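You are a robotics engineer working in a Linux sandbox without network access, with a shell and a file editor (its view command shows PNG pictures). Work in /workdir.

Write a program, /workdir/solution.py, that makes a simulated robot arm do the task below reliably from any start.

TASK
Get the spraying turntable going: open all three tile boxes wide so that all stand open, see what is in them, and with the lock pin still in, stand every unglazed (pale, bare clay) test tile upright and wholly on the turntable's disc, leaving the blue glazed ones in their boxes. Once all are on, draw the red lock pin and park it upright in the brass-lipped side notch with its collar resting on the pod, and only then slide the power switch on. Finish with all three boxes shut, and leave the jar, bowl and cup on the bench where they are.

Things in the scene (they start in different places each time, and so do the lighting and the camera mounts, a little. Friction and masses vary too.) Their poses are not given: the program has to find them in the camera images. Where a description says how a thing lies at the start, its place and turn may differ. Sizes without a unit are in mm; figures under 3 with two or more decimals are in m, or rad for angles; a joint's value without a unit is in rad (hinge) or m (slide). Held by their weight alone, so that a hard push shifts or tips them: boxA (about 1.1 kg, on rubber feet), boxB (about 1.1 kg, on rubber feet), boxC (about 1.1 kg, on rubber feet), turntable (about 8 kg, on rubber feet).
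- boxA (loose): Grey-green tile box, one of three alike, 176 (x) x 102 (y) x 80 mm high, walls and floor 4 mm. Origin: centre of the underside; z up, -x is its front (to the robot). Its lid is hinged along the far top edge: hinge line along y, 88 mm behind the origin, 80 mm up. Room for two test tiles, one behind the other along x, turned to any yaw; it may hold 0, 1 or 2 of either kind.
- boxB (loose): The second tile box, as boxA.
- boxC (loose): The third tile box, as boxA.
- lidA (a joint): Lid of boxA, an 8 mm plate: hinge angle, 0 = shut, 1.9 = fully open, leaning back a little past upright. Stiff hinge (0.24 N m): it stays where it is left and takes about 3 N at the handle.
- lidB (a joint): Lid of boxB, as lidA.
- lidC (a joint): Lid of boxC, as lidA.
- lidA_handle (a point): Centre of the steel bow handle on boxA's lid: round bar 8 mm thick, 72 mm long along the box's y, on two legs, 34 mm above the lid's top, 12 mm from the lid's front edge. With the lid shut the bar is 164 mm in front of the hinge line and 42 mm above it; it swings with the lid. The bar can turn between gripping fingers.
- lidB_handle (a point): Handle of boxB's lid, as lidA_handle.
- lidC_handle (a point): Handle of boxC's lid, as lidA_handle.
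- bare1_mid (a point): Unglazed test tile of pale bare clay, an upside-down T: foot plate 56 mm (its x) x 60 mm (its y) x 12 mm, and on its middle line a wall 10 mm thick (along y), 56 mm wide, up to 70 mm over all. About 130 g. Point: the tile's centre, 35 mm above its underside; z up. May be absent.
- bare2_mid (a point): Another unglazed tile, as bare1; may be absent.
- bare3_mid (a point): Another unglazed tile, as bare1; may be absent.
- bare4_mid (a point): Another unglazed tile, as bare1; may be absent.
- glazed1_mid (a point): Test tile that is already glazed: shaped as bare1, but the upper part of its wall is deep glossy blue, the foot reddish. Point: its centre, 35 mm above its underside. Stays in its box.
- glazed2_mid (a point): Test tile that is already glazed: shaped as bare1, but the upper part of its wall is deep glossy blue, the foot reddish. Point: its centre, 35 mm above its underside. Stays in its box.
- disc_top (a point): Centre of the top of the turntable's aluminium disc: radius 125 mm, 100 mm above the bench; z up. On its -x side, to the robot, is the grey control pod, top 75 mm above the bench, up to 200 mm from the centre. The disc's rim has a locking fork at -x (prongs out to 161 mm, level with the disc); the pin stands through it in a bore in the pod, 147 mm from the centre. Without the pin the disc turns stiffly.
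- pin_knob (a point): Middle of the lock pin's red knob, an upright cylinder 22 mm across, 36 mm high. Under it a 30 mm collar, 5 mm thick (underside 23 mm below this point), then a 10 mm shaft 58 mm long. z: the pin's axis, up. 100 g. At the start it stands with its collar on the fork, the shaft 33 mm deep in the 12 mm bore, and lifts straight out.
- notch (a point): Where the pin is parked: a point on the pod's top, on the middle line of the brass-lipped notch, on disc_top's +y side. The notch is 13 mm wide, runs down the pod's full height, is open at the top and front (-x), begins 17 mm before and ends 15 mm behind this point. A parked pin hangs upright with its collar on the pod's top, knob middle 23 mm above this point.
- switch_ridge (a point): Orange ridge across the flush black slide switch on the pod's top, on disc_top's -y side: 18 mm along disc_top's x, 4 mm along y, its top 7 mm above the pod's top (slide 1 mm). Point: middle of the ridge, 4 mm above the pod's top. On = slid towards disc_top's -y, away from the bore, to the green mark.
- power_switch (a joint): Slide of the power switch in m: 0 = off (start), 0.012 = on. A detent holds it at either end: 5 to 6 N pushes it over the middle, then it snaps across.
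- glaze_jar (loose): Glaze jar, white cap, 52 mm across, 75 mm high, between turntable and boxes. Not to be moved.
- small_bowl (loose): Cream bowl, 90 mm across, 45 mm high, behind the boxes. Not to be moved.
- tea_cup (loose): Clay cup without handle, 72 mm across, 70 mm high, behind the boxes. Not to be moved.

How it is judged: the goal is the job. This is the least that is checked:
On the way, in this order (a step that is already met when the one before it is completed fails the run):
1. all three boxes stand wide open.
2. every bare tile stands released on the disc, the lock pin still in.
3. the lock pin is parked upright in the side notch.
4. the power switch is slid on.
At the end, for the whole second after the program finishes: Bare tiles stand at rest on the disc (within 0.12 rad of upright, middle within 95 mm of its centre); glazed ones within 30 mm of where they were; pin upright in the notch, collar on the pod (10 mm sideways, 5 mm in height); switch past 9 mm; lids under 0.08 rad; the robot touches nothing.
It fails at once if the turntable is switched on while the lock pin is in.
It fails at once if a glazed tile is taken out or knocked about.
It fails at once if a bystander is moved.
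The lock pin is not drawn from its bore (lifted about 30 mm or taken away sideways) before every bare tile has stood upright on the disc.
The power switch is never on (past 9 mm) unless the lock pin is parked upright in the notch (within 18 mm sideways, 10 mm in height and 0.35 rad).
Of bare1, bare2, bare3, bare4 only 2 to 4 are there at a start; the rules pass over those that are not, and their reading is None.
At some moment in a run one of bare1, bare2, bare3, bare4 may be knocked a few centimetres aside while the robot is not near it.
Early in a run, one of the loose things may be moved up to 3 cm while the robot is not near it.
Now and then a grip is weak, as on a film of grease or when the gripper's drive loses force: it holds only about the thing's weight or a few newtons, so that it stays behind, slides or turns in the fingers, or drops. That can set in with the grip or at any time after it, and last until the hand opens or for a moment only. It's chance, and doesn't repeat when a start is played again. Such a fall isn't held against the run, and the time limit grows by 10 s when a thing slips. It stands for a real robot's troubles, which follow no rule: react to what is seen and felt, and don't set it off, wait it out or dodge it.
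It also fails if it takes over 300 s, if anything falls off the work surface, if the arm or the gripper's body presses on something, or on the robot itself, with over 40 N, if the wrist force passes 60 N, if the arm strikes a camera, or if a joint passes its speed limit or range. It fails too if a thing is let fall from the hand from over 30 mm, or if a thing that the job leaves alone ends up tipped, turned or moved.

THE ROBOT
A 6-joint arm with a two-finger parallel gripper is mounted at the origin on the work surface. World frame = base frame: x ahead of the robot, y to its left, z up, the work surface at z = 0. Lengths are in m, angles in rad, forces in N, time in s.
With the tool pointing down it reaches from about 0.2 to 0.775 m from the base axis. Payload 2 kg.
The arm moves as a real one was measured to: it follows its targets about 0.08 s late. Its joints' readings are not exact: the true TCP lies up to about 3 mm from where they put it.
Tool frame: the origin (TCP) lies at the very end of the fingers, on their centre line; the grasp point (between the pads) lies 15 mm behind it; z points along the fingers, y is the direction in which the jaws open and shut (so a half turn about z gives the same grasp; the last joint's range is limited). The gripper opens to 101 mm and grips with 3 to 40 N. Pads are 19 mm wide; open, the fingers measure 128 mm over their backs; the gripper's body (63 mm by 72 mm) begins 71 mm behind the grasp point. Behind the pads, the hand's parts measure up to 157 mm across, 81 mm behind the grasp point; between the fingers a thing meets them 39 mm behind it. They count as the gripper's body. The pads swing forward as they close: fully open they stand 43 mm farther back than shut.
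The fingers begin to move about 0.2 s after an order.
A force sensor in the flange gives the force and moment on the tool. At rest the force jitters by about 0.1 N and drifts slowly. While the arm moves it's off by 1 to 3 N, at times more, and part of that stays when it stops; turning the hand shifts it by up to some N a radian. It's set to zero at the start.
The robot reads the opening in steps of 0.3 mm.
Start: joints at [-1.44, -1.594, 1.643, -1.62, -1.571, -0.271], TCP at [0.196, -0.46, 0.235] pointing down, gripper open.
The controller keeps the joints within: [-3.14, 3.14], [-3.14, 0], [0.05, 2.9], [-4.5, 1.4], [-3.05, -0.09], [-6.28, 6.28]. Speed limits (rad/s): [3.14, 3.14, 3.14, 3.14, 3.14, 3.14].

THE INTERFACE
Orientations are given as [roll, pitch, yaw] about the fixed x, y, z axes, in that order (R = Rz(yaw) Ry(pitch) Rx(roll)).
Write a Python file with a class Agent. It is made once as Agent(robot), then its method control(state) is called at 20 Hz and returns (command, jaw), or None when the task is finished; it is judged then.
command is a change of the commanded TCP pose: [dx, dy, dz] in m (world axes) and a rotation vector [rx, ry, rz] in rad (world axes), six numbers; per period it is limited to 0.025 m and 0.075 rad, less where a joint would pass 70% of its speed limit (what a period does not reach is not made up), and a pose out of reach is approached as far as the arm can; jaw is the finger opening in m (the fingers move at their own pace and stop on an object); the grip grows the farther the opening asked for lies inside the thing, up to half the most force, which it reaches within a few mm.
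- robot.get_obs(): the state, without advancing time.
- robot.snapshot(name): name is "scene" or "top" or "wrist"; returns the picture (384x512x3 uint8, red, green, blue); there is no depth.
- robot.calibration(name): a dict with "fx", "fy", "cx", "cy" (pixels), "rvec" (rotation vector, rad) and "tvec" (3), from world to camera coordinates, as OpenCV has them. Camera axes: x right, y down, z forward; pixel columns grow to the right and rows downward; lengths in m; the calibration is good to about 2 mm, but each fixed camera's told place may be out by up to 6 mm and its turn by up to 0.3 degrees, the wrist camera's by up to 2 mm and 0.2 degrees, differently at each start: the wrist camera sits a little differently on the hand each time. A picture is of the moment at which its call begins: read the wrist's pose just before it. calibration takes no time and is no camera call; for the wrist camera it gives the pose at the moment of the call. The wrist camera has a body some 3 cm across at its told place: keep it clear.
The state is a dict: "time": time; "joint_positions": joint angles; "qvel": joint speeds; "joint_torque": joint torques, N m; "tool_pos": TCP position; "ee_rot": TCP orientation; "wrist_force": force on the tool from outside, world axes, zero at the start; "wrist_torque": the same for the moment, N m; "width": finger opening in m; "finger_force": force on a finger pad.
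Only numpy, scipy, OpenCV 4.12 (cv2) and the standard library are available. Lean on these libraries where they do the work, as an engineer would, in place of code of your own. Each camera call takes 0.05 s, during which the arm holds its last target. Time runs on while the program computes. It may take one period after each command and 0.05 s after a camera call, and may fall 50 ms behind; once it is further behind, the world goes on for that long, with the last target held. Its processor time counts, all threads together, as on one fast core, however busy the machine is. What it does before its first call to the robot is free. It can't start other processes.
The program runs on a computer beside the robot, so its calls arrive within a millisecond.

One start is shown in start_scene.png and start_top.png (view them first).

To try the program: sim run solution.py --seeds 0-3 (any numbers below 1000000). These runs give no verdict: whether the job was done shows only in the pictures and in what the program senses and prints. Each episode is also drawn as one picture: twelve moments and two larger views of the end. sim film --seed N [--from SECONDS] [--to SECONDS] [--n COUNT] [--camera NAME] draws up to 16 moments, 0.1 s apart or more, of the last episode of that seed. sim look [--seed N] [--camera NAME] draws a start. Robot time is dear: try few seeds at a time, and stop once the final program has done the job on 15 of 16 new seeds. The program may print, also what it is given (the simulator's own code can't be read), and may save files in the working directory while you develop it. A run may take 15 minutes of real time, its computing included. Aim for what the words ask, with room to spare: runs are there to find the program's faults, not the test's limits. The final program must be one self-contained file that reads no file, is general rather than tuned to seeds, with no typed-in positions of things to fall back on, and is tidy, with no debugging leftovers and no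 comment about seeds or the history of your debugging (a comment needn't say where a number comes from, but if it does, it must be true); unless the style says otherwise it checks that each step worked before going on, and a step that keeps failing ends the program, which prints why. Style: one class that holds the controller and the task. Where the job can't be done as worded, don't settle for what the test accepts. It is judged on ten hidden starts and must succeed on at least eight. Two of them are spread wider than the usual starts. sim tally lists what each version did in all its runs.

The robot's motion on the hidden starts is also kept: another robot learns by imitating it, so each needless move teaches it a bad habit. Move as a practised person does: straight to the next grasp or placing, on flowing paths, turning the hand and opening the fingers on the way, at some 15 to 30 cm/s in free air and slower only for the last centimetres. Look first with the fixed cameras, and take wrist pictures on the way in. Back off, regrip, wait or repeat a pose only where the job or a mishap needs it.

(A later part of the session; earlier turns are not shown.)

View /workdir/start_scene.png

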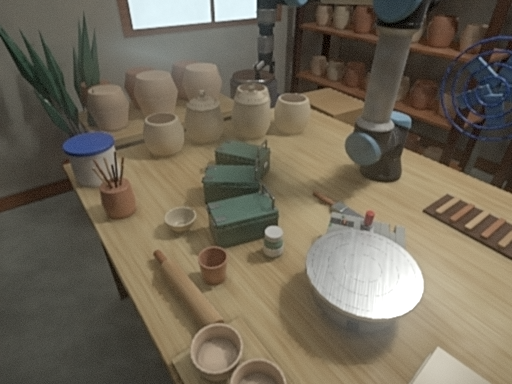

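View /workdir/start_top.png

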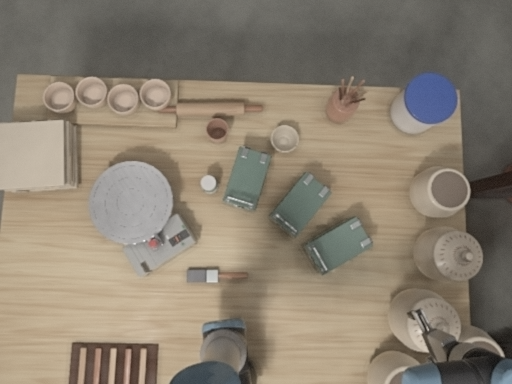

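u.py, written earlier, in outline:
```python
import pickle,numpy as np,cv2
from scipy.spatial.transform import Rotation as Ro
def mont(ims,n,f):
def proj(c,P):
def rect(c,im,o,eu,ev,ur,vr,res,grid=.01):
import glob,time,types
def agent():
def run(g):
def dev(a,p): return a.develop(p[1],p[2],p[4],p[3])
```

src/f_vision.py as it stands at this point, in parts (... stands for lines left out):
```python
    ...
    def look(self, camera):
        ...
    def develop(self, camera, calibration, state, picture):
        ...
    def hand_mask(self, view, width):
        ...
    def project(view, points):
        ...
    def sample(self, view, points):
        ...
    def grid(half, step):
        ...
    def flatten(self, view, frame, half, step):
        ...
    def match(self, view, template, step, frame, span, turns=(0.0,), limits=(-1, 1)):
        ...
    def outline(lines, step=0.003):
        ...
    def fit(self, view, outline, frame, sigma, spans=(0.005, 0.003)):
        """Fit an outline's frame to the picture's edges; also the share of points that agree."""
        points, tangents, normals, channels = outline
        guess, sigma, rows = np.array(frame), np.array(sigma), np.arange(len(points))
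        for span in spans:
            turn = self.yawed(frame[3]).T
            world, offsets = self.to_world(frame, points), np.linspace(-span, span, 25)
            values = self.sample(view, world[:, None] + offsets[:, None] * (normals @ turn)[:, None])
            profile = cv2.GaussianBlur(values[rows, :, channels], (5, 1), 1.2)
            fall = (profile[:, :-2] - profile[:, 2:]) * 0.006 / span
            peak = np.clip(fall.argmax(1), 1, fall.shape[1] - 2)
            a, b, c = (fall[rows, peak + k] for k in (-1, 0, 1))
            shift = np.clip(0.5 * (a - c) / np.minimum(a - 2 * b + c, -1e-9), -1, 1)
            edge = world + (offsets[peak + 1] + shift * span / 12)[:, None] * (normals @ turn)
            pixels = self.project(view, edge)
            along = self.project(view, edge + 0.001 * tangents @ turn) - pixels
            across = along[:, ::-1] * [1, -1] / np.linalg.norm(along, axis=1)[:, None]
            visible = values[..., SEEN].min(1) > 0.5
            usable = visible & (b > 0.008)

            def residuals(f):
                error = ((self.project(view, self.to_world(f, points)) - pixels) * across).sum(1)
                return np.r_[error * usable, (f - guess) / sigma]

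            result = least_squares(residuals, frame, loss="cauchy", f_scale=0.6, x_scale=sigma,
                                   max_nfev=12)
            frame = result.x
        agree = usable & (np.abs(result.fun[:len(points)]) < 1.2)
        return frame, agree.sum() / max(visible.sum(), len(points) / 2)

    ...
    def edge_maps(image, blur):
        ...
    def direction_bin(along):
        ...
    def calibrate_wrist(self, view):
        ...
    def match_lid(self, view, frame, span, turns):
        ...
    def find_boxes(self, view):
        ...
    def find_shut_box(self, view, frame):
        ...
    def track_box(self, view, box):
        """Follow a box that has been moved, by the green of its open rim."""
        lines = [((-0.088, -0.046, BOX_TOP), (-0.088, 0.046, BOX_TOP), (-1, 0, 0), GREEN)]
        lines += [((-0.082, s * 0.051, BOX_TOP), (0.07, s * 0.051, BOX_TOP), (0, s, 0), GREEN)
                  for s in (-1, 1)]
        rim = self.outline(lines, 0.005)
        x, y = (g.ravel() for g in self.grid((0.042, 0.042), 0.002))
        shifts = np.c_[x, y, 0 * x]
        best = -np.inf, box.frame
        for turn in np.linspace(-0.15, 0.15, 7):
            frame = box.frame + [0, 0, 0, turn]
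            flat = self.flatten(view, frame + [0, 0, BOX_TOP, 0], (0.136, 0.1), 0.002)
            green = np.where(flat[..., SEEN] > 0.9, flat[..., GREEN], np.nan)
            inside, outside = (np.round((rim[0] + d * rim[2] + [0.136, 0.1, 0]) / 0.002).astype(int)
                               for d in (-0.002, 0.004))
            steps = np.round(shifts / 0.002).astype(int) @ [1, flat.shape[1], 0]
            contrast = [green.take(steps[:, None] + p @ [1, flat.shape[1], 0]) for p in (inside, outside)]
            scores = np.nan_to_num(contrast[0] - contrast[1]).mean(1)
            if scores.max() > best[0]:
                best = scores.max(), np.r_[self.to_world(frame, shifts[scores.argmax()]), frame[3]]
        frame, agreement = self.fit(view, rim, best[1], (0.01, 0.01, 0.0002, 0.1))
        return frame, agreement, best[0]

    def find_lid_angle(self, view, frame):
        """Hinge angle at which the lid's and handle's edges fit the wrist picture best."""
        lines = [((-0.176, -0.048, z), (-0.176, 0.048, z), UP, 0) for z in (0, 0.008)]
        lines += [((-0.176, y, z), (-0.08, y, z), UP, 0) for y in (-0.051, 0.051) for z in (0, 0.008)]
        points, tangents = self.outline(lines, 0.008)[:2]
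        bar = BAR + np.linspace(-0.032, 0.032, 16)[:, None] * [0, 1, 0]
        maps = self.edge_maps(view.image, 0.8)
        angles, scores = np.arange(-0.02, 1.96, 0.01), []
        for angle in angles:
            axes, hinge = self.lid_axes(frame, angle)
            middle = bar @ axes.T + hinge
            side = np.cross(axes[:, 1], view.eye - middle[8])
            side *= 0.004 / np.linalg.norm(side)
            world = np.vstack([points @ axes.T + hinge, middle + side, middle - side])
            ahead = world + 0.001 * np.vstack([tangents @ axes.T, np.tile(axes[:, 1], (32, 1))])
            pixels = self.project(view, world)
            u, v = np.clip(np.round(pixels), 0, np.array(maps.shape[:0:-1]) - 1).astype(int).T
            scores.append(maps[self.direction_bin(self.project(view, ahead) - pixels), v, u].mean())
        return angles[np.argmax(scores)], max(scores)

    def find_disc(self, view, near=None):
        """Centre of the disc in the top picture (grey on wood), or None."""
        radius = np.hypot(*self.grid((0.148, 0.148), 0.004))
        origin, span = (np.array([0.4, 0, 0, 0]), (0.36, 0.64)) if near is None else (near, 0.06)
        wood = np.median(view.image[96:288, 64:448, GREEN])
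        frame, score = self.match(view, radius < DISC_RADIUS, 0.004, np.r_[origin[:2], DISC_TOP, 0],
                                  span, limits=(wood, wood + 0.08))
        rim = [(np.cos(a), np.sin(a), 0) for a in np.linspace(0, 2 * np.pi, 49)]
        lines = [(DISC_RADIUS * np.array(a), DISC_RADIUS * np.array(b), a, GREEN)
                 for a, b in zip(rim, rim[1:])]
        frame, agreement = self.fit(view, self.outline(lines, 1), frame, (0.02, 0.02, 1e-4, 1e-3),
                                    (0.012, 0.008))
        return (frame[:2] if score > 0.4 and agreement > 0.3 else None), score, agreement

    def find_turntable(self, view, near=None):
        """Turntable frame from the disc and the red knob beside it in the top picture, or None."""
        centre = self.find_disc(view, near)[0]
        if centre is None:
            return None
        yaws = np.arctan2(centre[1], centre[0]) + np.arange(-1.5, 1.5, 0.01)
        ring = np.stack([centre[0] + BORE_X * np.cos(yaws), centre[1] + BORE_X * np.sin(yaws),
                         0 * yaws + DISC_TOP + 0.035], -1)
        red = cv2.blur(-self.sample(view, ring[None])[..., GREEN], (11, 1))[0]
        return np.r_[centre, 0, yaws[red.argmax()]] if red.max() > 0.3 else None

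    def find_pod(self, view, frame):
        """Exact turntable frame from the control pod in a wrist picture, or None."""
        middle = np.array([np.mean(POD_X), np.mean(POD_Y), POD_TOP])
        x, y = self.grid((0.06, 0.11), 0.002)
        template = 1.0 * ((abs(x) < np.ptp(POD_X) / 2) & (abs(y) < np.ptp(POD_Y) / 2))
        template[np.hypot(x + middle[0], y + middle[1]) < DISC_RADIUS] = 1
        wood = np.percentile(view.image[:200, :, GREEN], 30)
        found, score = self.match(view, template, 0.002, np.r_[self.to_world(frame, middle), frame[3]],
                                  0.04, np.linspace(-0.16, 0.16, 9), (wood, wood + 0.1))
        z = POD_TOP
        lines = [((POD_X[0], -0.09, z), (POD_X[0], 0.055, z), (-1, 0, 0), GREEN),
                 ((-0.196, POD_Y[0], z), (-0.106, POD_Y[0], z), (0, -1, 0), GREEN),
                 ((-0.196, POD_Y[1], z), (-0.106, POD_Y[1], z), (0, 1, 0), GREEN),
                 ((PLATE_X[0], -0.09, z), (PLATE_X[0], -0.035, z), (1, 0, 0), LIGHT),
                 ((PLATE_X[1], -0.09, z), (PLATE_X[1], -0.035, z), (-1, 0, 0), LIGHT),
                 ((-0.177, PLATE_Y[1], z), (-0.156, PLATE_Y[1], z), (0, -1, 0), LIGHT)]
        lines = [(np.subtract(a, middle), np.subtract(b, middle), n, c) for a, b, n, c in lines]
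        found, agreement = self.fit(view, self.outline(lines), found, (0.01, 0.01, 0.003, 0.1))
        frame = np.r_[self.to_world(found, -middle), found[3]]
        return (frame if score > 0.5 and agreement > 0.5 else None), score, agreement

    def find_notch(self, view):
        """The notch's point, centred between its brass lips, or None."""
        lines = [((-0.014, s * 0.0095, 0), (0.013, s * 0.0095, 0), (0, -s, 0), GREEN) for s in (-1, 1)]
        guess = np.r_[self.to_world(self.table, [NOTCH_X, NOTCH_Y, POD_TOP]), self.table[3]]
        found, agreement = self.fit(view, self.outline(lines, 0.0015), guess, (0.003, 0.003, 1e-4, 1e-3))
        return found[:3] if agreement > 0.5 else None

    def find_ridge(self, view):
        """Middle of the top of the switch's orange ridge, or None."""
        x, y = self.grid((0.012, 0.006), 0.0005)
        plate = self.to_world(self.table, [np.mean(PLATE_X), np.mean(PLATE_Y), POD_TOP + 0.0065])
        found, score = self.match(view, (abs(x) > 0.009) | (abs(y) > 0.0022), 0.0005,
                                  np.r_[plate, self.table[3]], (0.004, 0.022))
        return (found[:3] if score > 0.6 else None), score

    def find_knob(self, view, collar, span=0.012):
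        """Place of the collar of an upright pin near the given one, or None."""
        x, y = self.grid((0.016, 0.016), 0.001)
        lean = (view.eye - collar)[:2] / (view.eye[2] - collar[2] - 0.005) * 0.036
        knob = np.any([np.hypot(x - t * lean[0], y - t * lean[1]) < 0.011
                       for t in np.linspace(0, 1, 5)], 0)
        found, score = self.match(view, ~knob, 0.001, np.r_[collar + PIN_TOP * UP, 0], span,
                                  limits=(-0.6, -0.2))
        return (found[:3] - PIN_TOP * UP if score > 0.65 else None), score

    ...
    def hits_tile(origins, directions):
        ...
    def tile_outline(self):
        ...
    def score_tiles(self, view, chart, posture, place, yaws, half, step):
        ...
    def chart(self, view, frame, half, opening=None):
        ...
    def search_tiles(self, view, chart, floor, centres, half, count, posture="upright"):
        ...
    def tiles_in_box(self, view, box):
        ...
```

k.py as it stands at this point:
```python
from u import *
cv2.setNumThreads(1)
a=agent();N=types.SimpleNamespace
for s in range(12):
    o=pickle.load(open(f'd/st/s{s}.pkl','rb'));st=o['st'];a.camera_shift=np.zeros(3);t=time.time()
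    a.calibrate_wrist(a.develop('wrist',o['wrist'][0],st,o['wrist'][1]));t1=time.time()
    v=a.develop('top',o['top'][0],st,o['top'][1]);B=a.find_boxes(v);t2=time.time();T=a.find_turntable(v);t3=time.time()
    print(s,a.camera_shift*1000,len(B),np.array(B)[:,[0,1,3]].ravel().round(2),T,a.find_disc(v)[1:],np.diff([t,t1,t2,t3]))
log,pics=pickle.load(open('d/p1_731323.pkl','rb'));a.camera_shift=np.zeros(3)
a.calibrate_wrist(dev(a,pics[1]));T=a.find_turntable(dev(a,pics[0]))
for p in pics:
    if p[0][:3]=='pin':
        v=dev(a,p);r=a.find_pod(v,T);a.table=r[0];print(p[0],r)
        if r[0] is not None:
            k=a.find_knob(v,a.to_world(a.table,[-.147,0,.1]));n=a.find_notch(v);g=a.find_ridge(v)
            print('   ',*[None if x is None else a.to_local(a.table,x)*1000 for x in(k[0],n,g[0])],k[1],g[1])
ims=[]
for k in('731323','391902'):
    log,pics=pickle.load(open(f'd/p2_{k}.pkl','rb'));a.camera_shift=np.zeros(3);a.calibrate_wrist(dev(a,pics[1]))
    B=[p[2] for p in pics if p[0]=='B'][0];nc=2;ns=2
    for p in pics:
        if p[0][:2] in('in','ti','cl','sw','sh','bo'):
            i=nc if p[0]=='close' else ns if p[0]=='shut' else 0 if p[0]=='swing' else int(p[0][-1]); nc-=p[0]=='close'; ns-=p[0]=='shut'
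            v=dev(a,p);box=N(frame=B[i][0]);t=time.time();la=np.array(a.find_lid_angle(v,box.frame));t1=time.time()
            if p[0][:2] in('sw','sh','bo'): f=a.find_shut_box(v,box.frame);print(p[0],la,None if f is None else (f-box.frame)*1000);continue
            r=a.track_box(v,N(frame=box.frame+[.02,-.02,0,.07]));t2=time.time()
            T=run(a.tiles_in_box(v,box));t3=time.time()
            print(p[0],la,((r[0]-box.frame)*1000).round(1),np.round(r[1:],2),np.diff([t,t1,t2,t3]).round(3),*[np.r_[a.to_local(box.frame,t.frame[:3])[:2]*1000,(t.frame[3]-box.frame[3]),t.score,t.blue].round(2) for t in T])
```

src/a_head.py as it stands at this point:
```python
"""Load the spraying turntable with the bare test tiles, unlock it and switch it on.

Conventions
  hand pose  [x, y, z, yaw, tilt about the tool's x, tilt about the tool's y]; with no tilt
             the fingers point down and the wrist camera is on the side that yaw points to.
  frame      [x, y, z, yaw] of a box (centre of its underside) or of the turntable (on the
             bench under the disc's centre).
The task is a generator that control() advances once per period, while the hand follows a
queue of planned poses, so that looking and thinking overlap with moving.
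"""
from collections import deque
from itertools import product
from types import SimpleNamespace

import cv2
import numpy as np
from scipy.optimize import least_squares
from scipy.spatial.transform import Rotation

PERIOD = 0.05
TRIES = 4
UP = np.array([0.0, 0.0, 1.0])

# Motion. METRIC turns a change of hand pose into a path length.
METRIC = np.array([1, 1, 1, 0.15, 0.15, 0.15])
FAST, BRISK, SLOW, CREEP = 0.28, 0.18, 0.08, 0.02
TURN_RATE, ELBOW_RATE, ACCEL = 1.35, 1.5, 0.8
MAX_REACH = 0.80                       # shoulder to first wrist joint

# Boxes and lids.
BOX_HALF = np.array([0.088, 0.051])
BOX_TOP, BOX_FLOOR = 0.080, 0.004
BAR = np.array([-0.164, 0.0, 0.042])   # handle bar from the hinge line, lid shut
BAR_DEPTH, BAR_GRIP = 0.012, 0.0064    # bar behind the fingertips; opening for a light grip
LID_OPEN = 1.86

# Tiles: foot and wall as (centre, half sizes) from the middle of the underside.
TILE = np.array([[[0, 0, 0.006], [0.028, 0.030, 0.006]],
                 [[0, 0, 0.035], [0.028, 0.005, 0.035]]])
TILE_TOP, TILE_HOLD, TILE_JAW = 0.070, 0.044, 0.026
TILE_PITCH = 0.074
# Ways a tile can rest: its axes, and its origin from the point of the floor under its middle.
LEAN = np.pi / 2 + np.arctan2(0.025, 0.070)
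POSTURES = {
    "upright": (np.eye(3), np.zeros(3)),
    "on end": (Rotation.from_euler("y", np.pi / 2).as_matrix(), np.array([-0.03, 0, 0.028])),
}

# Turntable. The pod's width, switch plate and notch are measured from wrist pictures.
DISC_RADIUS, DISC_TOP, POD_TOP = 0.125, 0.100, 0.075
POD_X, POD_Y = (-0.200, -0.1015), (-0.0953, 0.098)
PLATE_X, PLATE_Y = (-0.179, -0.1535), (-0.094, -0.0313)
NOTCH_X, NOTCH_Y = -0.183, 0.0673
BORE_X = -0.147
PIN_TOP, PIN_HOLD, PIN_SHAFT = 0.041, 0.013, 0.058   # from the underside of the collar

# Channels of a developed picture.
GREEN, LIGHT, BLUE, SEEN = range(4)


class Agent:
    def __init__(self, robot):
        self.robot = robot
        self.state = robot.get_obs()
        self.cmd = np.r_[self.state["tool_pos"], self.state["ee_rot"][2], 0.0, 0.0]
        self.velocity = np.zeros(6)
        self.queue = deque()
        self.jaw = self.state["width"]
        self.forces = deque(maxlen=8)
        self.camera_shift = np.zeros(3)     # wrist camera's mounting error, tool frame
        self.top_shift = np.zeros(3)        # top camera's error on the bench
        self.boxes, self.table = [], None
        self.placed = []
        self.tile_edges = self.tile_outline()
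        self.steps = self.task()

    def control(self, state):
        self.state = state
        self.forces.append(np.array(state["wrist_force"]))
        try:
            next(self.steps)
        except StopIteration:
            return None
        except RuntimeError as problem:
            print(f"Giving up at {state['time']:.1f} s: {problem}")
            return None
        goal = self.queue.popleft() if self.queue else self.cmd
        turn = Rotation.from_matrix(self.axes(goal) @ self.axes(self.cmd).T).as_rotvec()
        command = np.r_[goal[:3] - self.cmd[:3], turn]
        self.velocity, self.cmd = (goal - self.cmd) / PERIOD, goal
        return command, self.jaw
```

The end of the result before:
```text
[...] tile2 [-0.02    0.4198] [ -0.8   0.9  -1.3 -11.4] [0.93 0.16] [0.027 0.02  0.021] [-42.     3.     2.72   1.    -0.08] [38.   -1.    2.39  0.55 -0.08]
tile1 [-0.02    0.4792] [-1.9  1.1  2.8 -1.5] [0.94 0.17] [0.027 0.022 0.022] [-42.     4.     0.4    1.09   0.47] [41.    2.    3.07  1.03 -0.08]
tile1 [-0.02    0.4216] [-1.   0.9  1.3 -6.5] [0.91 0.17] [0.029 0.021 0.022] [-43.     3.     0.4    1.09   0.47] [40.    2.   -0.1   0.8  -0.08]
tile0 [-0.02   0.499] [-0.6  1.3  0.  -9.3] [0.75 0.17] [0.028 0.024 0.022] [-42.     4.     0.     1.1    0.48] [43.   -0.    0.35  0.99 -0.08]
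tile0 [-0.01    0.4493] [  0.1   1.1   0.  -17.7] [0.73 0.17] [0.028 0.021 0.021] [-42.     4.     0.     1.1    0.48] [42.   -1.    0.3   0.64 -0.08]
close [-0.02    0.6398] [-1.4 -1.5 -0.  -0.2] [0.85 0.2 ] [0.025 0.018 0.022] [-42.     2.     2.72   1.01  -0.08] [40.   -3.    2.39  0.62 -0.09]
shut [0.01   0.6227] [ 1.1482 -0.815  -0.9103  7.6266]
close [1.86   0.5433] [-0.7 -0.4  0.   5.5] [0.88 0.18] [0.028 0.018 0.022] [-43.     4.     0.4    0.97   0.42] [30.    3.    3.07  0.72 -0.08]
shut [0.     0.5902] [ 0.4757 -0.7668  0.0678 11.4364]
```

```bash
cd /workdir; cat > ed.py <<'E'
def rep(f,a,b):
    p='/workdir/src/'+f;s=open(p).read();assert s.count(a)==1,(s.count(a),a);open(p,'w').write(s.replace(a,b))
def repdef(f,name,new):
    import re
    p='/workdir/src/'+f;s=open(p).read()
    m=re.search(r'(    @staticmethod\n)?    def '+name+r'\(.*?(?=\n    (@staticmethod|def |# ---)|\Z)',s,re.S);assert m,name
    t=s[:m.start()]+new.strip('\n')+'\n'+('\n' if m.end()==len(s) else '')+s[m.end():] if new.strip() else s[:m.start()]+s[m.end()+1:]
    open(p,'w').write(t)
E
python3 - <<'E'
from ed import *
F='f_vision.py'
rep(F,'''            fall = (profile[:, :-2] - profile[:, 2:]) * 0.006 / span
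''','''            pixel = np.linalg.norm(world[0] - view.eye) / view.focal[0]
            fall = (profile[:, :-2] - profile[:, 2:]) * 6 * pixel / span
''')
rep(F,'''                return np.r_[error * usable, (f - guess) / sigma]

            result = least_squares(residuals, frame, loss="cauchy", f_scale=0.6, x_scale=sigma,
                                   max_nfev=12)
            frame = result.x
        agree = usable & (np.abs(result.fun[:len(points)]) < 1.2)
''','''                return np.r_[np.arctan(error) * usable, (f - guess) / sigma]

            result = least_squares(residuals, frame, x_scale=sigma, max_nfev=15)
            frame = result.x
        agree = usable & (np.abs(result.fun[:len(points)]) < np.arctan(1.2))
''')
rep(F,'''        frame, agreement = self.fit(view, rim, best[1], (0.01, 0.01, 0.0002, 0.1))
        return frame, agreement, best[0]
''','''        frame, agreement = self.fit(view, rim, best[1], (0.01, 0.01, 0.0001, 0.1))
        moved = np.linalg.norm((frame - box.frame) * [1, 1, 0, BOX_HALF[0]])
        if best[0] > 0.08 and agreement > 0.45 and moved > 0.006:
            box.frame = frame
''')
repdef(F,'find_lid_angle','''
    def find_lid_angle(self, view, frame):
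        """Hinge angle at which the green lid and its handle fit a wrist picture, or None."""
        lines = [((-0.176, -0.048, z), (-0.176, 0.048, z), UP, 0) for z in (0, 0.008)]
        lines += [((-0.176, y, z), (-0.1, y, z), UP, 0) for y in (-0.051, 0.051) for z in (0, 0.008)]
        rim, tangents = self.outline(lines, 0.01)[:2]
        bar = BAR + np.linspace(-0.032, 0.032, 12)[:, None] * [0, 1, 0]
        plate = np.array(list(product((-0.15, -0.12, -0.09), (-0.03, -0.01, 0.01, 0.03), (0.004,))))
        angles = np.arange(-0.02, 1.96, 0.01)
        axes = np.array([self.lid_axes(frame, angle)[0].T for angle in angles])
        hinge = self.lid_axes(frame, 0)[1]
        side = np.cross(axes[:, 1], view.eye - BAR @ axes - hinge)
        side = (0.004 * side / np.linalg.norm(side, axis=1)[:, None])[:, None]
        points = np.hstack([bar @ axes + side, bar @ axes - side, rim @ axes]) + hinge
        tangents = np.vstack([np.tile([0, 1, 0], (2 * len(bar), 1)), tangents]) @ axes
        pixels = self.project(view, points)
        bins = self.direction_bin(self.project(view, points + 0.001 * tangents) - pixels)
        u, v = (np.clip(np.round(pixels[..., k]), 0, view.image.shape[1 - k] - 1).astype(int) for k in (0, 1))
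        edges = self.edge_maps(view.image, 0.8)[bins, v, u]
        colour = self.sample(view, plate @ axes + hinge)
        green = ((colour[..., GREEN] > 0.03) | (colour[..., SEEN] < 0.5)).mean(1)
        scores = np.sqrt(edges[:, :2 * len(bar)].mean(1) * edges[:, 2 * len(bar):].mean(1)) * (0.5 + 0.5 * green)
        return angles[scores.argmax()] if scores.max() > 0.3 else None
''')
rep(F,"return (frame[:2] if score > 0.4 and agreement > 0.3 else None), score, agreement","return frame[:2] if score > 0.4 and agreement > 0.3 else None")
rep(F,"self.find_disc(view, near)[0]","self.find_disc(view, near)")
rep(F,"return (frame if score > 0.5 and agreement > 0.5 else None), score, agreement","return frame if score > 0.5 and agreement > 0.5 else None")
rep(F,"return (found[:3] - PIN_TOP * UP if score > 0.65 else None), score","return found[:3] - PIN_TOP * UP if score > 0.6 else None")
repdef(F,'find_ridge','''
    def find_ridge(self, view):
        """Middle of the switch's orange ridge in the turntable's frame, or None."""
        x, y = self.grid((np.ptp(PLATE_X) / 2, np.ptp(PLATE_Y) / 2 - 0.004), 0.0005)
        points = np.stack([x + np.mean(PLATE_X), y + np.mean(PLATE_Y), 0 * x + POD_TOP + 0.006], -1)
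        colour = self.sample(view, self.to_world(self.table, points))
        redness = -colour[..., GREEN] * np.exp(4 * colour[..., LIGHT]) * colour[..., SEEN]
        orange = (redness > 0.5 * redness.max()) & (colour[..., GREEN] < -0.15)
        return points[orange].mean(0) if 100 < orange.sum() < 900 else None
''')
E
cat > src/e_motion.py <<'E'
    # ------------------------------------------------------------------ motion

    def shape(self, legs, spacing=0.001):
        """Dense path and its speed limits along legs (pose, speed, corner rounding)."""
        legs = list(legs)
        speed = np.linalg.norm(self.velocity * METRIC)
        if speed > CREEP:
            lead = min(0.1, 0.3 * np.linalg.norm((legs[0][0] - self.cmd) * METRIC) / speed)
            legs.insert(0, (self.cmd + lead * self.velocity, legs[0][1], 1.0))
        corners = np.array([self.cmd] + [leg[0] for leg in legs])
        lengths = np.maximum(np.linalg.norm(np.diff(corners, axis=0) * METRIC, axis=1), 1e-6)
        units = np.diff(corners, axis=0) / lengths[:, None]
        path, limits, before = [corners[:1]], [[legs[0][1]]], 0.0
        for i, (corner, limit, rounding) in enumerate(legs):
            after = min(rounding, lengths[i] - before, 0.6 * lengths[i + 1]) if i + 1 < len(legs) else 0
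            start = corner - after * units[i]
            count = int((lengths[i] - before - after) / spacing) + 1
            path.append(np.linspace(path[-1][-1], start, count + 1)[1:])
            limits.append(np.full(count, limit))
            if after > 0:
                t = np.linspace(0, 1, int(2 * after / spacing) + 3)[1:, None]
                path.append(corner + after * (t ** 2 * units[i + 1] - (1 - t) ** 2 * units[i]))
                limits.append(limit + (legs[i + 1][1] - limit) * t[:, 0])
            before = after
        path, limits = np.vstack(path), np.concatenate(limits)
        distinct = np.r_[True, np.linalg.norm(np.diff(path, axis=0) * METRIC, axis=1) > 1e-6]
        return path[distinct], limits[distinct]

    def plan(self, *legs):
        """Queue a smooth run along the legs, taking over from the present motion."""
        path, limits = self.shape(legs)
        if len(path) < 3:
            self.queue = deque(path[-1:])
            return
        moves = np.diff(path, axis=0)
        lengths = np.linalg.norm(moves * METRIC, axis=1)
        elbow = 2 * np.arccos(np.minimum(self.reach(path) / 0.817, 1))
        times = np.max([np.linalg.norm(moves[:, :3], axis=1) / limits[1:],
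                        np.linalg.norm(moves[:, 3:], axis=1) / TURN_RATE,
                        np.abs(np.diff(elbow)) / ELBOW_RATE,
                        np.abs(np.diff(np.arctan2(path[:, 1], path[:, 0]) - path[:, 3])) / WRIST_RATE], 0)
        bend = np.linalg.norm(np.diff(moves * METRIC / lengths[:, None], axis=0), axis=1)
        cornering = np.maximum(0.6 * (lengths[1:] + lengths[:-1]) / (bend + 1e-9), CREEP ** 2)
        start = np.linalg.norm(self.velocity * METRIC) ** 2
        gain = 2 * ACCEL * np.r_[0, np.cumsum(lengths)]
        squared = np.r_[start, np.minimum((lengths / times)[:-1] ** 2, cornering), 0]
        squared[:-1] = np.maximum(squared, start - 2 * gain)[:-1]
        squared = np.minimum.accumulate(squared - gain) + gain
        squared = np.minimum.accumulate((squared + gain)[::-1])[::-1] - gain
        speeds = np.sqrt(np.maximum(squared, 0))
        clock = np.r_[0, np.cumsum(2 * lengths / (speeds[1:] + speeds[:-1] + 1e-9))]
        ticks = np.arange(1, np.ceil(clock[-1] / PERIOD) + 1) * PERIOD
        self.queue = deque(np.stack([np.interp(ticks, clock, column) for column in path.T], 1))

    def obstacles(self):
        """Everything tall that is known, as oriented blocks: axes, centres, half sizes."""
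        blocks = []

        def add(frame, centre, half):
            blocks.append((self.yawed(frame[3]), self.to_world(frame, centre), half))

        for box in self.boxes:
            add(box.frame, (0, 0, BOX_TOP / 2), (*BOX_HALF, BOX_TOP / 2))
            axes, hinge = self.lid_axes(box.frame, box.angle)
            blocks.append((axes, hinge + axes @ (-0.088, 0, 0.004), (*BOX_HALF, 0.004)))
            blocks.append((axes, hinge + axes @ (BAR[0], 0, 0.027), (0.004, 0.04, 0.019)))
        for turn in (0, np.pi / 4):
            add(self.table + [0, 0, 0, turn], (0, 0, DISC_TOP / 2), (0.105, 0.105, DISC_TOP / 2))
        add(self.table, (np.mean(POD_X), 0, POD_TOP / 2), (np.ptp(POD_X) / 2, POD_Y[1], POD_TOP / 2))
        if self.pin is not None:
            add(np.r_[self.pin, self.table[3]], (0, 0, 0), (0.016, 0.016, PIN_TOP))
        for tile in self.placed:
            for centre, half in TILE:
                add(tile.frame, centre, half)
        return [np.array(column) for column in zip(*blocks)]

    def clearance(self, poses, blocks, load=()):
        """Least gap between the blocks and the hand, camera and load (as balls) over the poses."""
        balls = np.array([*HAND, *load])
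        centres = balls[:, :3] @ self.axes(poses).transpose(0, 2, 1) + poses[:, None, :3]
        local = (centres.reshape(1, -1, 3) - blocks[1][:, None]) @ blocks[0]
        excess = np.abs(local) - blocks[2][:, None]
        gaps = np.linalg.norm(np.maximum(excess, 0), axis=-1) + np.minimum(excess.max(-1), 0)
        return (gaps.min(0).reshape(len(poses), -1) - balls[:, 3]).min()

    def travel(self, goals, height, ending, load=()):
        """Plan the shortest clear way: out along the fingers, across, and in towards a goal.

        The way in begins `height` behind the goal, and ending(goal) gives its legs.
        Of several goals the handiest is taken and returned.
        """
        blocks = self.obstacles()

        def cost(goal):
            gap = self.clearance(np.array([goal, self.backed(goal, height)]), [b[self.lids] for b in blocks])
            return abs(goal[3] - self.cmd[3]) + 400 * max(0, min(0.012, gap + 1) - gap)

        goal = min(goals, key=cost)
        best = -np.inf, None
        for out, back, pull in DETOURS:
            leave, enter = self.backed(self.cmd, self.way_out + out), self.backed(goal, height + back)
            legs = [(leave, BRISK, 0.05)] if self.way_out + out > 0 else []
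            if pull:
                middle = (leave + enter) / 2
                middle[:2] *= 1 - pull / np.linalg.norm(middle[:2])
                legs.append((middle, FAST, 0.15))
            legs += [(enter, FAST, 0.05), *ending(goal)]
            path = self.shape(legs, 0.015)[0]
            first, last = (np.linalg.norm((path - p) * METRIC, axis=1).argmin() for p in (leave, enter))
            gap = self.clearance(path[min(first, last):max(first, last) + 1], blocks, load)
            if self.reach(path).max() > MAX_REACH + 0.01:
                gap -= 0.05
            if gap > best[0] + 0.002:
                best = gap, legs, leave, enter
            if gap > 0.012:
                break
        self.plan(*best[1])
        queue = np.array(self.queue)
        self.left_at, self.entered_at = (
            len(queue) - np.linalg.norm((queue - p) * METRIC, axis=1).argmin() for p in best[2:])
        self.way_out = 0.0
        return goal

    def approach(self, goals, height, stop):
        """Set off for the handiest goal, to halt `stop` short of it unless planned further."""
        return self.travel(goals, height, lambda goal: [(self.backed(goal, stop), BRISK, 0)])

    def follow(self, remaining=0):
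        """Go on until that many periods of the queued motion are left."""
        while len(self.queue) > remaining:
            yield

    def pause(self, seconds):
        for _ in range(round(seconds / PERIOD)):
            yield

    def halt(self):
        """Brake along the present direction."""
        self.queue = deque(self.cmd + np.cumsum([0.6, 0.3])[:, None] * self.velocity * PERIOD)

    def feel(self, direction, limit, remaining=0):
        """Follow the queue, but stop if a force against the direction sets in; True if it did."""
        while True:
            before = np.median(list(self.forces)[:4], axis=0)
            if (before - self.forces[-1]) @ direction > limit:
                self.queue = deque([np.r_[self.state["tool_pos"], self.cmd[3:]]])
                yield
                self.velocity = np.zeros(6)
                return True
            if len(self.queue) <= remaining and (remaining or np.abs(self.state["qvel"]).max() < 0.01):
                return False
            yield

    def reach_in(self, goal, clear, opening):
        """Come straight in over the last `clear` and start closing; False if something is in the way."""
        fingers = self.axes(goal)[:, 2]
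        distance = (goal - self.cmd)[:3] @ fingers
        self.plan((self.backed(goal, np.clip(clear, 0.02, max(0.02, distance - 0.01))), BRISK, 0.015),
                  (self.backed(goal, 0.012), BRISK * 0.7, 0.006), (goal, SLOW, 0))
        if (yield from self.feel(fingers, 8, remaining=2)):
            return False
        self.jaw = opening
        return True

    def gripped(self, thickness):
        """Wait for the fingers to close; whether they hold something that thick firmly."""
        for _ in range(20):
            width = self.state["width"]
            yield
            if self.state["finger_force"] > 5 and width - self.state["width"] < 0.001 and not self.queue:
                return abs(self.state["width"] - thickness) < 0.005
        return False

    def release(self, opening, way_out):
        """Open the fingers and note how far the hand must draw back before it is free."""
        self.jaw, self.way_out = opening, way_out
        goal = min(opening - 0.001, self.state["width"] + 0.004)
        for _ in range(20):
            yield
            if self.state["width"] > goal and not self.queue:
                return

E
cat > src/b_task.py <<'E'
    # ------------------------------------------------------------------ the job

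    def task(self):
        self.calibrate_wrist(self.look("wrist"))
        self.survey_bench()
        for box in self.boxes:
            yield from self.open_box(box)
        yield from self.load_disc()
        yield from self.park_pin()
        yield from self.switch_on()
        for box in reversed(self.boxes):
            yield from self.shut_box(box)
        self.plan((self.backed(self.cmd, self.way_out), BRISK, 0))
        yield from self.follow()

    def survey_bench(self):
        for _ in range(TRIES):
            view = self.look("top")
            frames, self.table = self.find_boxes(view), self.find_turntable(view)
            if len(frames) == 3 and self.table is not None:
                self.boxes = [SimpleNamespace(frame=f, rough=f, angle=0.0, tiles=None) for f in frames]
                self.pin = self.to_world(self.table, (BORE_X, 0, DISC_TOP))
                return
        raise RuntimeError("the top camera does not show three boxes and the turntable")

    # ------------------------------------------------------------------ lids

    def lid_pose(self, box, angle):
        """Hand pose that holds the handle's bar; the hand leans back as the lid rises."""
        axes, hinge = self.lid_axes(box.frame, angle)
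        yaw = self.nearest(box.frame[3], np.arctan2(box.frame[1], box.frame[0])) - np.pi / 2
        return self.backed(np.r_[hinge + axes @ BAR, yaw, -box.lean * angle / box.wide, 0], -BAR_DEPTH)

    def choose_swing(self, box):
        """The widest lid angle, and most finger room beside the lid, that the arm can reach."""
        for lean in np.arange(0.2, -0.4, -0.025):
            box.lean, box.wide = lean, LID_OPEN + min(lean, 0)
            if self.reach(self.backed(self.lid_pose(box, box.wide), 0.065)) < MAX_REACH:
                return

    def sight_lid(self, box):
        """Update a box's frame and lid angle from a wrist picture; False if it is not seen."""
        view = self.look("wrist")
        frame = self.find_shut_box(view, box.frame) if box.angle < 0.1 else None
        yield
        if frame is not None:
            box.frame = frame
        elif box.angle > 1.5:
            self.track_box(view, box)
        angle = self.find_lid_angle(view, box.frame)
        if angle is not None and abs(angle - box.angle) > 0.04 and (frame is None or box.angle > 0):
            box.angle = max(angle, 0.0)
        return frame is not None or angle is not None

    def swing_lid(self, box, opening, rest):
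        """Take the held handle round the hinge, giving way to radial force; False if it slips."""
        target, rate, give = (box.wide if opening else -0.07), 0.0, 0.0
        while box.angle != target:
            radial = self.lid_axes(box.frame, box.angle)[0] @ BAR / np.linalg.norm(BAR)
            force = self.forces[-1] - rest
            if self.state["finger_force"] < 2:
                self.halt()
                return False
            if not opening and box.angle < 0.15 and force[2] > 7:
                box.angle = 0.0
                return True
            give += 5e-5 * (force @ radial - np.clip(force @ radial, -2.5, 2.5))
            ahead = target - box.angle if opening else box.angle - 0.035
            rate = min(rate + 3 * PERIOD, 1.15, np.sqrt(5 * max(ahead, 0) + 0.12 ** 2))
            box.angle += np.clip(target - box.angle, -rate * PERIOD, rate * PERIOD)
            if abs(box.angle - target) < 1e-6:
                box.angle = target
            self.queue.append(self.lid_pose(box, box.angle) + np.r_[np.clip(give, -0.01, 0.01) * radial, 0, 0, 0])
            yield
        return opening

    def move_lid(self, box, opening):
        """Take a lid's handle, swing the lid open or shut and let go."""
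        for _ in range(TRIES):
            self.choose_swing(box)
            high = box.angle > 1.2
            jaw = 0.022 if box.angle > 0.5 else 0.028
            self.approach([self.lid_pose(box, box.angle)], 0.075 if high else 0.115, 0.04 if high else 0.03)
            yield from self.follow(self.left_at)
            self.jaw = jaw
            yield from self.on_the_way()
            yield from self.follow(self.entered_at - 2)
            if not (yield from self.sight_lid(box)):
                yield from self.follow()
                if not (yield from self.sight_lid(box)):
                    self.way_out = 0.03
                    continue
            if not opening and box.angle < 0.03:
                return
            self.choose_swing(box)
            self.jaw = 0.022 if box.angle > 0.5 else 0.028
            done = yield from self.reach_in(self.lid_pose(box, box.angle), 0.035, BAR_GRIP)
            rest = np.mean(list(self.forces)[-3:], axis=0)
            done = done and (yield from self.gripped(0.007))
            done = done and (yield from self.swing_lid(box, opening, rest))
            box.angle = max(box.angle, 0.0)
            yield from self.release(0.021, 0.065 if box.angle > 1.2 else 0.045)
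            if done:
                return
            print(f"{self.state['time']:.1f} s: lost a lid's handle, taking it again")
        raise RuntimeError(f"a lid will not {'open' if opening else 'shut'}")

    def open_box(self, box):
        yield from self.move_lid(box, True)
        self.unseen = box

    def shut_box(self, box):
        yield from self.move_lid(box, False)

    def on_the_way(self):
        """Look into the box that has just been opened, as the camera passes over it."""
        box, self.unseen = self.unseen, None
        if box is None:
            return
        while len(self.queue) > self.entered_at + 4:
            x, y, _ = self.to_local(box.frame, self.cmd[:3] + self.axes(self.cmd) @ CAMERA)
            if x < 0.1 or y > -0.01:
                break
            yield
        yield from self.look_into(box)

    def look_into(self, box):
        """Note the bare tiles in an open box."""
        view = self.look("wrist")
        self.track_box(view, box)
        yield
        box.tiles = [t for t in (yield from self.tiles_in_box(view, box)) if t.bare and t.score > 0.45]

E
cat > src/c_tiles.py <<'E'
    # ------------------------------------------------------------------ tiles

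    def load_disc(self):
        last = self.boxes[-1]
        self.approach([np.r_[self.to_world(last.frame, (-0.02, 0, 0.15)), self.cmd[3] - 0.5, 0, 0]], 0.1, 0.05)
        self.entered_at = 0
        yield from self.follow(self.left_at)
        yield from self.on_the_way()
        self.top_shift = np.median([b.rough[:3] - b.frame[:3] for b in self.boxes], axis=0) * [1, 1, 0]
        for box in reversed(self.boxes):
            while box.tiles:
                yield from self.move_tile(box.tiles.pop(), box)
        if len(self.placed) < 2:
            raise RuntimeError("fewer than two bare tiles were found")

    def tile_grasps(self, frame):
        """Both ways round of holding a standing tile's wall."""
        yaw = self.nearest(frame[3], np.arctan2(frame[1], frame[0]) - np.pi, np.pi)
        other = self.nearest(yaw + np.pi, np.arctan2(frame[1], frame[0]) - 0.9 * np.pi)
        return [np.r_[frame[:3] + TILE_HOLD * UP, y, 0, 0] for y in (yaw, other)]

    def move_tile(self, tile, box):
        for _ in range(TRIES):
            grasp = self.approach(self.tile_grasps(tile.frame), 0.15, 0.055)
            yield from self.follow(self.left_at)
            self.jaw = TILE_JAW
            yield from self.follow(self.entered_at)
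            view = self.look("wrist")
            self.track_box(view, box)
            yield
            seen = [t for t in (yield from self.tiles_in_box(view, box)) if t.bare and t.score > 0.45]
            if not seen:
                self.way_out = 0.05
                continue
            tile = min(seen, key=lambda t: np.linalg.norm((t.frame - tile.frame)[:2]))
            grasp = np.r_[tile.frame[:3] + TILE_HOLD * UP, self.nearest(tile.frame[3], grasp[3], np.pi), 0, 0]
            done = yield from self.reach_in(grasp, 0.05, 0.0)
            if done:
                yield from self.follow()
                yield from self.survey_disc()
            done = done and (yield from self.gripped(0.0095))
            if done:
                self.way_out = BOX_TOP + 0.04
                done = yield from self.set_down()
            if done:
                return
            print(f"{self.state['time']:.1f} s: lost a tile")
            yield from self.release(TILE_JAW, 0.05)
            yield from self.lost()
        raise RuntimeError("a tile cannot be brought to the disc")

    def lost(self):
        yield

    def survey_disc(self):
        """Update the turntable's frame and the tiles on its disc from the top camera."""
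        view = self.look("top")
        if not self.placed:
            table = self.find_turntable(view, self.table)
            if table is not None:
                self.table, self.pin = table, self.to_world(table, (BORE_X, 0, DISC_TOP))
            return
        chart = self.chart(view, np.r_[self.table[:2], DISC_TOP + 0.03, 0], (0.17, 0.17))
        self.placed = yield from self.search_tiles(view, chart, DISC_TOP, list(product((-0.05, 0.05), repeat=2)),
                                                   (0.05, 0.05), len(self.placed))

    def choose_spot(self):
        """Hand pose for standing the held tile on a free spot near the disc's centre."""
        yaw = self.nearest(self.table[3], self.cmd[3] + 0.4, np.pi / 2)
        spots = self.to_world(self.table, [(x, y, DISC_TOP) for x, y in
                                           product((TILE_PITCH / 2, -TILE_PITCH / 2), repeat=2)])
        spots = sorted(spots, key=lambda p: -np.linalg.norm(p - self.cmd[:3]))
        x, y = (g.ravel() for g in self.grid((0.08, 0.08), 0.008))
        order = [i for i in np.argsort(np.hypot(x, y)) if np.hypot(x[i], y[i]) < 0.081]
        spots = np.vstack([spots, self.to_world(self.table, np.c_[x, y, 0 * x + DISC_TOP][order])])
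        gaps = np.full(len(spots), np.inf)
        for tile in self.placed:
            width = 0.03 * (1 + abs(np.cos(tile.frame[3] - yaw)) + abs(np.sin(tile.frame[3] - yaw)))
            apart = np.hstack([(spots - tile.frame[:3]) @ self.yawed(a)[:, :2] for a in (yaw, tile.frame[3])])
            gaps = np.minimum(gaps, np.abs(apart).max(1) - width)
        return np.r_[spots[np.minimum(gaps, 0.006).argmax()] + TILE_HOLD * UP, yaw, 0, 0]

    def carry(self, remaining):
        """Follow the queue while the load stays in the fingers; False if it is lost."""
        while len(self.queue) > remaining:
            if self.state["width"] < 0.004:
                self.halt()
                return False
            yield
        return True

    def set_down(self):
        """Carry the held tile to the disc and stand it there; False if it is lost."""
        spot = self.travel([self.choose_spot()], 0.055, lambda goal: [
            (self.raised(goal, 0.02), BRISK, 0.008), (self.raised(goal, 0.004), SLOW, 0.002),
            (self.raised(goal, -0.008), CREEP, 0)], TILE_BALLS)
        if not (yield from self.carry(self.entered_at)):
            return False
        yield from self.feel(-UP, 4)
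        if self.state["width"] < 0.004:
            return False
        self.placed.append(SimpleNamespace(frame=np.r_[spot[:2], DISC_TOP, spot[3]]))
        yield from self.release(0.022, 0.055)
        return True

    # ------------------------------------------------------------------ pin and switch

    def pod_pose(self, point):
        """Hand pose over the pod: jaws across the notch, camera on the robot's side."""
        azimuth = np.arctan2(self.table[1], self.table[0])
        return np.r_[point, self.nearest(self.table[3], azimuth) - np.pi, 0, 0]

    def park_pin(self):
        for _ in range(TRIES):
            self.approach([self.pod_pose(self.pin + PIN_HOLD * UP)], 0.11, 0.045)
            yield from self.follow(self.left_at)
            self.jaw = 0.042
            yield from self.follow(self.entered_at - 1)
            view = self.look("wrist")
            table = self.find_pod(view, self.table)
            yield
            self.table = self.table if table is None else table
            pin = self.find_knob(view, self.to_world(self.table, (BORE_X, 0, DISC_TOP)))
            self.ridge = self.find_ridge(view)
            self.dev_pod(view, table, pin)
            if table is None or pin is None or self.ridge is None:
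                self.way_out = 0.03
                continue
            self.pin = pin
            done = yield from self.reach_in(self.pod_pose(pin + PIN_HOLD * UP), 0.04, 0.01)
            done = done and (yield from self.gripped(0.021))
            done = done and (yield from self.hang_pin())
            yield from self.release(0.034, 0.05)
            if done:
                return
            print(f"{self.state['time']:.1f} s: lost the pin")
            yield from self.lost()
        raise RuntimeError("the pin cannot be parked")

    def hang_pin(self):
        """Draw the held pin and lower it into the notch; False if it is lost."""
        notch = self.to_world(self.table, (NOTCH_X, NOTCH_Y, POD_TOP))
        seat = self.pod_pose(notch + PIN_HOLD * UP)
        top = self.raised(self.cmd, PIN_SHAFT + 0.017)
        self.plan((self.raised(self.cmd, 0.03), BRISK * 0.7, 0.01), (top, BRISK, 0.018),
                  (self.raised(seat, PIN_SHAFT + 0.035), BRISK, 0.02),
                  (self.raised(seat, PIN_SHAFT + 0.008), SLOW, 0.004),
                  (self.raised(seat, PIN_SHAFT - 0.004), 1.5 * CREEP, 0.003),
                  (self.raised(seat, 0.006), BRISK * 0.7, 0.004), (self.raised(seat, -0.008), CREEP, 0))
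        while self.queue and np.linalg.norm((self.cmd - seat)[:2]) > 0.002:
            if self.state["width"] < 0.014:
                self.halt()
                return False
            yield
        yield from self.feel(-UP, 4)
        self.pin = notch
        return self.state["width"] > 0.014 and self.cmd[2] < seat[2] + 0.015

    def switch_on(self):
        start = self.ridge.copy()
        for attempt in range(TRIES):
            height = POD_TOP + 0.003 - 0.0005 * attempt
            beside, pushed = (self.pod_pose(self.to_world(self.table, (self.ridge[0], y, height)))
                              for y in (self.ridge[1] + 0.019, start[1] + 0.0035))
            self.travel([beside], 0.06, lambda goal: [(self.raised(goal, 0.012), BRISK, 0.006),
                                                      (goal, SLOW * 0.6, 0.002), (pushed, 1.5 * CREEP, 0)])
            yield from self.follow(self.left_at + 3)
            self.jaw = 0.0
            yield from self.follow(self.entered_at)
            yield from self.feel(self.yawed(self.table[3]) @ (0, -0.8, -0.6), 10)
            self.way_out = 0.06
            self.plan((self.raised(self.cmd, 0.07), BRISK, 0))
            yield from self.follow(4)
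            view = self.look("wrist")
            ridge = self.find_ridge(view)
            self.dev_pod(view, self.find_pod(view, self.table), self.find_knob(view, self.pin))
            self.way_out = 0.0
            if ridge is not None and start[1] - ridge[1] > 0.009:
                return
            self.ridge = self.ridge if ridge is None else ridge
        raise RuntimeError("the switch will not slide on")

    def dev_pod(self, view, table, pin):
        n = self.find_notch(view)
        print("pod", table, "pin", None if pin is None else self.to_local(self.table, pin) * 1000,
              "notch", None if n is None else self.to_local(self.table, n) * 1000, "ridge", self.find_ridge(view))

E
python3 - <<'E'
from ed import *
F='a_head.py'
rep(F,"TURN_RATE, ELBOW_RATE, ACCEL = 1.35, 1.5, 0.8","TURN_RATE, WRIST_RATE, ELBOW_RATE, ACCEL = 1.35, 1.9, 1.5, 0.8")
rep(F,'''
# Boxes and lids.''','''# Ways across, shortest first: extra height on leaving, on arriving, and bulge towards the base.
DETOURS = sorted(product((0, 0.035, 0.07, 0.12), (0, 0.035, 0.07), (0, 0.05, 0.1)),
                 key=lambda d: d[0] + d[1] + 0.6 * d[2])

# The hand and a held tile as balls (x, y, z, radius) in the tool frame.
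CAMERA = np.array([0.0885, 0.0094, -0.1743])
HAND = [(0, y, z, r) for s in (-1, 1) for y, z, r in
        ((s * 0.018, -0.01, 0.011), (s * 0.024, -0.055, 0.018))]
HAND += [(0, 0, -0.12, 0.042), (0, 0, -0.17, 0.045), (0, 0, -0.22, 0.05), (*CAMERA, 0.026)]
TILE_BALLS = [(x, y, 0.034, 0.013) for x, y in product((-0.02, 0, 0.02), repeat=2)]

# Boxes and lids.''')
rep(F,"        self.placed = []\n","""        self.placed, self.pin, self.ridge, self.unseen = [], None, None, None
        self.way_out, self.left_at, self.entered_at = 0.0, 0, 0
        self.lids = [1, 4, 7]
""")
E
cat > devtail.py <<'E'

import pickle as _pk, time as _tm
np.set_printoptions(precision=4, suppress=True, linewidth=200)
_A = Agent
class Agent(_A):
    def __init__(s, robot):
        s.log=[]; s.pics=[]; s.ev=[]
        super().__init__(robot)
        s.key=int(abs(robot.calibration("top")["tvec"][0])*1e9)%1000000
        print('key',s.key); s.saved=0
    def stack(s):
        g=s.steps; n=[]
        while g is not None and hasattr(g,'gi_code'): n.append(g.gi_code.co_name); g=g.gi_yieldfrom
        return '/'.join(n[1:])
    def develop(s,cam,cal,st,pic):
        import sys
        v=super().develop(cam,cal,st,pic)
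        s.pics.append((sys._getframe(2).f_code.co_name,cam,cal,pic,st,dict(top=s.top_shift.copy(),cam=s.camera_shift.copy(),table=None if s.table is None else s.table.copy(),boxes=[(b.frame.copy(),b.angle) for b in s.boxes])))
        return v
    def search_tiles(s,view,chart,floor,*a,**k):
        r=yield from super().search_tiles(view,chart,floor,*a,**k)
        s.ev.append((s.state['time'],'tiles',len(s.pics)-1,[(t.frame.copy(),t.score,t.posture) for t in r])); return r
    def find_lid_angle(s,v,f):
        r=super().find_lid_angle(v,f); s.ev.append((s.state['time'],'angle',len(s.pics)-1,r)); return r
    def control(s,st):
        t=_tm.process_time()
        try: r=super().control(st)
        except Exception:
            import traceback; print(traceback.format_exc()); r=None
        s.log.append(dict(st,cmd=s.cmd.copy(),jaw=s.jaw,cpu=_tm.process_time()-t,stack=s.stack()))
        if r is None or np.linalg.norm(st['wrist_force'])>38 and st['time']>s.saved+1:
            s.saved=st['time']; _pk.dump((s.log,s.pics,s.ev),open(f'd/r_{s.key}.pkl','wb'))
        return r
E
cat > go.sh <<'E'
#!/bin/bash
cd /workdir; cat src/*.py | sed -e :a -e '/^\n*$/{$d;N;ba' -e '}' > solution.py; cat solution.py devtail.py $2 > dev.py
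sim run dev.py --seeds $1 > o.txt 2>&1
awk '/^seed [0-9]+:/{s=$2; gsub(":","",s)} /^ *key /{print s,$2}' o.txt | while read s k; do [ -f d/r_$k.pkl ] && mv d/r_$k.pkl d/run$s.pkl; done
grep -v -E "printed:|^ *key" o.txt | sed 's/peaks (forces smoothed over 0.04 s; joint_speed as a share of its limit)//'
E
chmod +x go.sh
cat > k.py <<'E'
from u import *
a=agent();N=types.SimpleNamespace
for s in range(12):
    o=pickle.load(open(f'd/st/s{s}.pkl','rb'));st=o['st'];a.camera_shift=np.zeros(3);t=time.time()
    a.calibrate_wrist(a.develop('wrist',o['wrist'][0],st,o['wrist'][1]));t1=time.time()
    v=a.develop('top',o['top'][0],st,o['top'][1]);T=a.find_turntable(v);t3=time.time()
    print(s,a.camera_shift*1000,T)
for k in('731323','391902'):
    log,pics=pickle.load(open(f'd/p2_{k}.pkl','rb'));a.camera_shift=np.zeros(3);a.calibrate_wrist(dev(a,pics[1]))
    B=[p[2] for p in pics if p[0]=='B'][0];nc=2;ns=2
    for p in pics:
        if p[0][:2] in('in','cl','sw','sh','bo'):
            i=nc if p[0]=='close' else ns if p[0]=='shut' else 0 if p[0]=='swing' else int(p[0][-1]); nc-=p[0]=='close'; ns-=p[0]=='shut'
            print(p[0],a.find_lid_angle(dev(a,p),B[i][0]),end='; ')
    print()
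E
python3 k.py
```

```text
0 [-0.6579  1.4983 -0.9673] [0.5054 0.3711 0.     0.7034]
1 [-0.2741 -0.3804 -0.7066] [0.5059 0.3471 0.     0.5014]
2 [-1.0607  1.2138 -0.1579] [0.5615 0.2644 0.     0.5801]
3 [ 0.6145  0.9373 -1.2042] [0.538  0.3731 0.     0.7063]
4 [0.5772 0.9371 1.0683] [0.5267 0.2836 0.     0.4739]
5 [1.477  1.3509 0.7333] [0.501  0.3871 0.     0.6878]
6 [ 0.5634  1.4785 -1.82  ] [0.5201 0.394  0.     0.6283]
7 [ 0.3546  0.396  -0.8601] [0.5697 0.2766 0.     0.512 ]
8 [-0.0516  0.1882 -0.8617] [0.4945 0.3383 0.     0.51  ]
9 [ 0.513   1.6515 -0.6432] [0.5541 0.3044 0.     0.6524]
10 [-0.003  -0.608   0.1048] [0.5679 0.2678 0.     0.7107]
11 [-1.3222  1.5016  0.0784] [0.5018 0.4029 0.     0.6965]
box0 0.02; swing 0.09; swing -0.02; swing None; swing None; in0 1.86; in0 1.86; box1 -0.02; in1 1.86; in1 1.86; box2 0.08; close 1.85; shut -0.01; close 1.86; shut 0.030000000000000002; 
box0 0.009999999999999998; swing None; swing -0.01; swing -0.02; swing None; in0 1.87; in0 1.87; box1 0.0; in1 1.86; in1 1.87; box2 -0.01; close 1.86; shut 0.0; close 1.86; shut 0.0;
```

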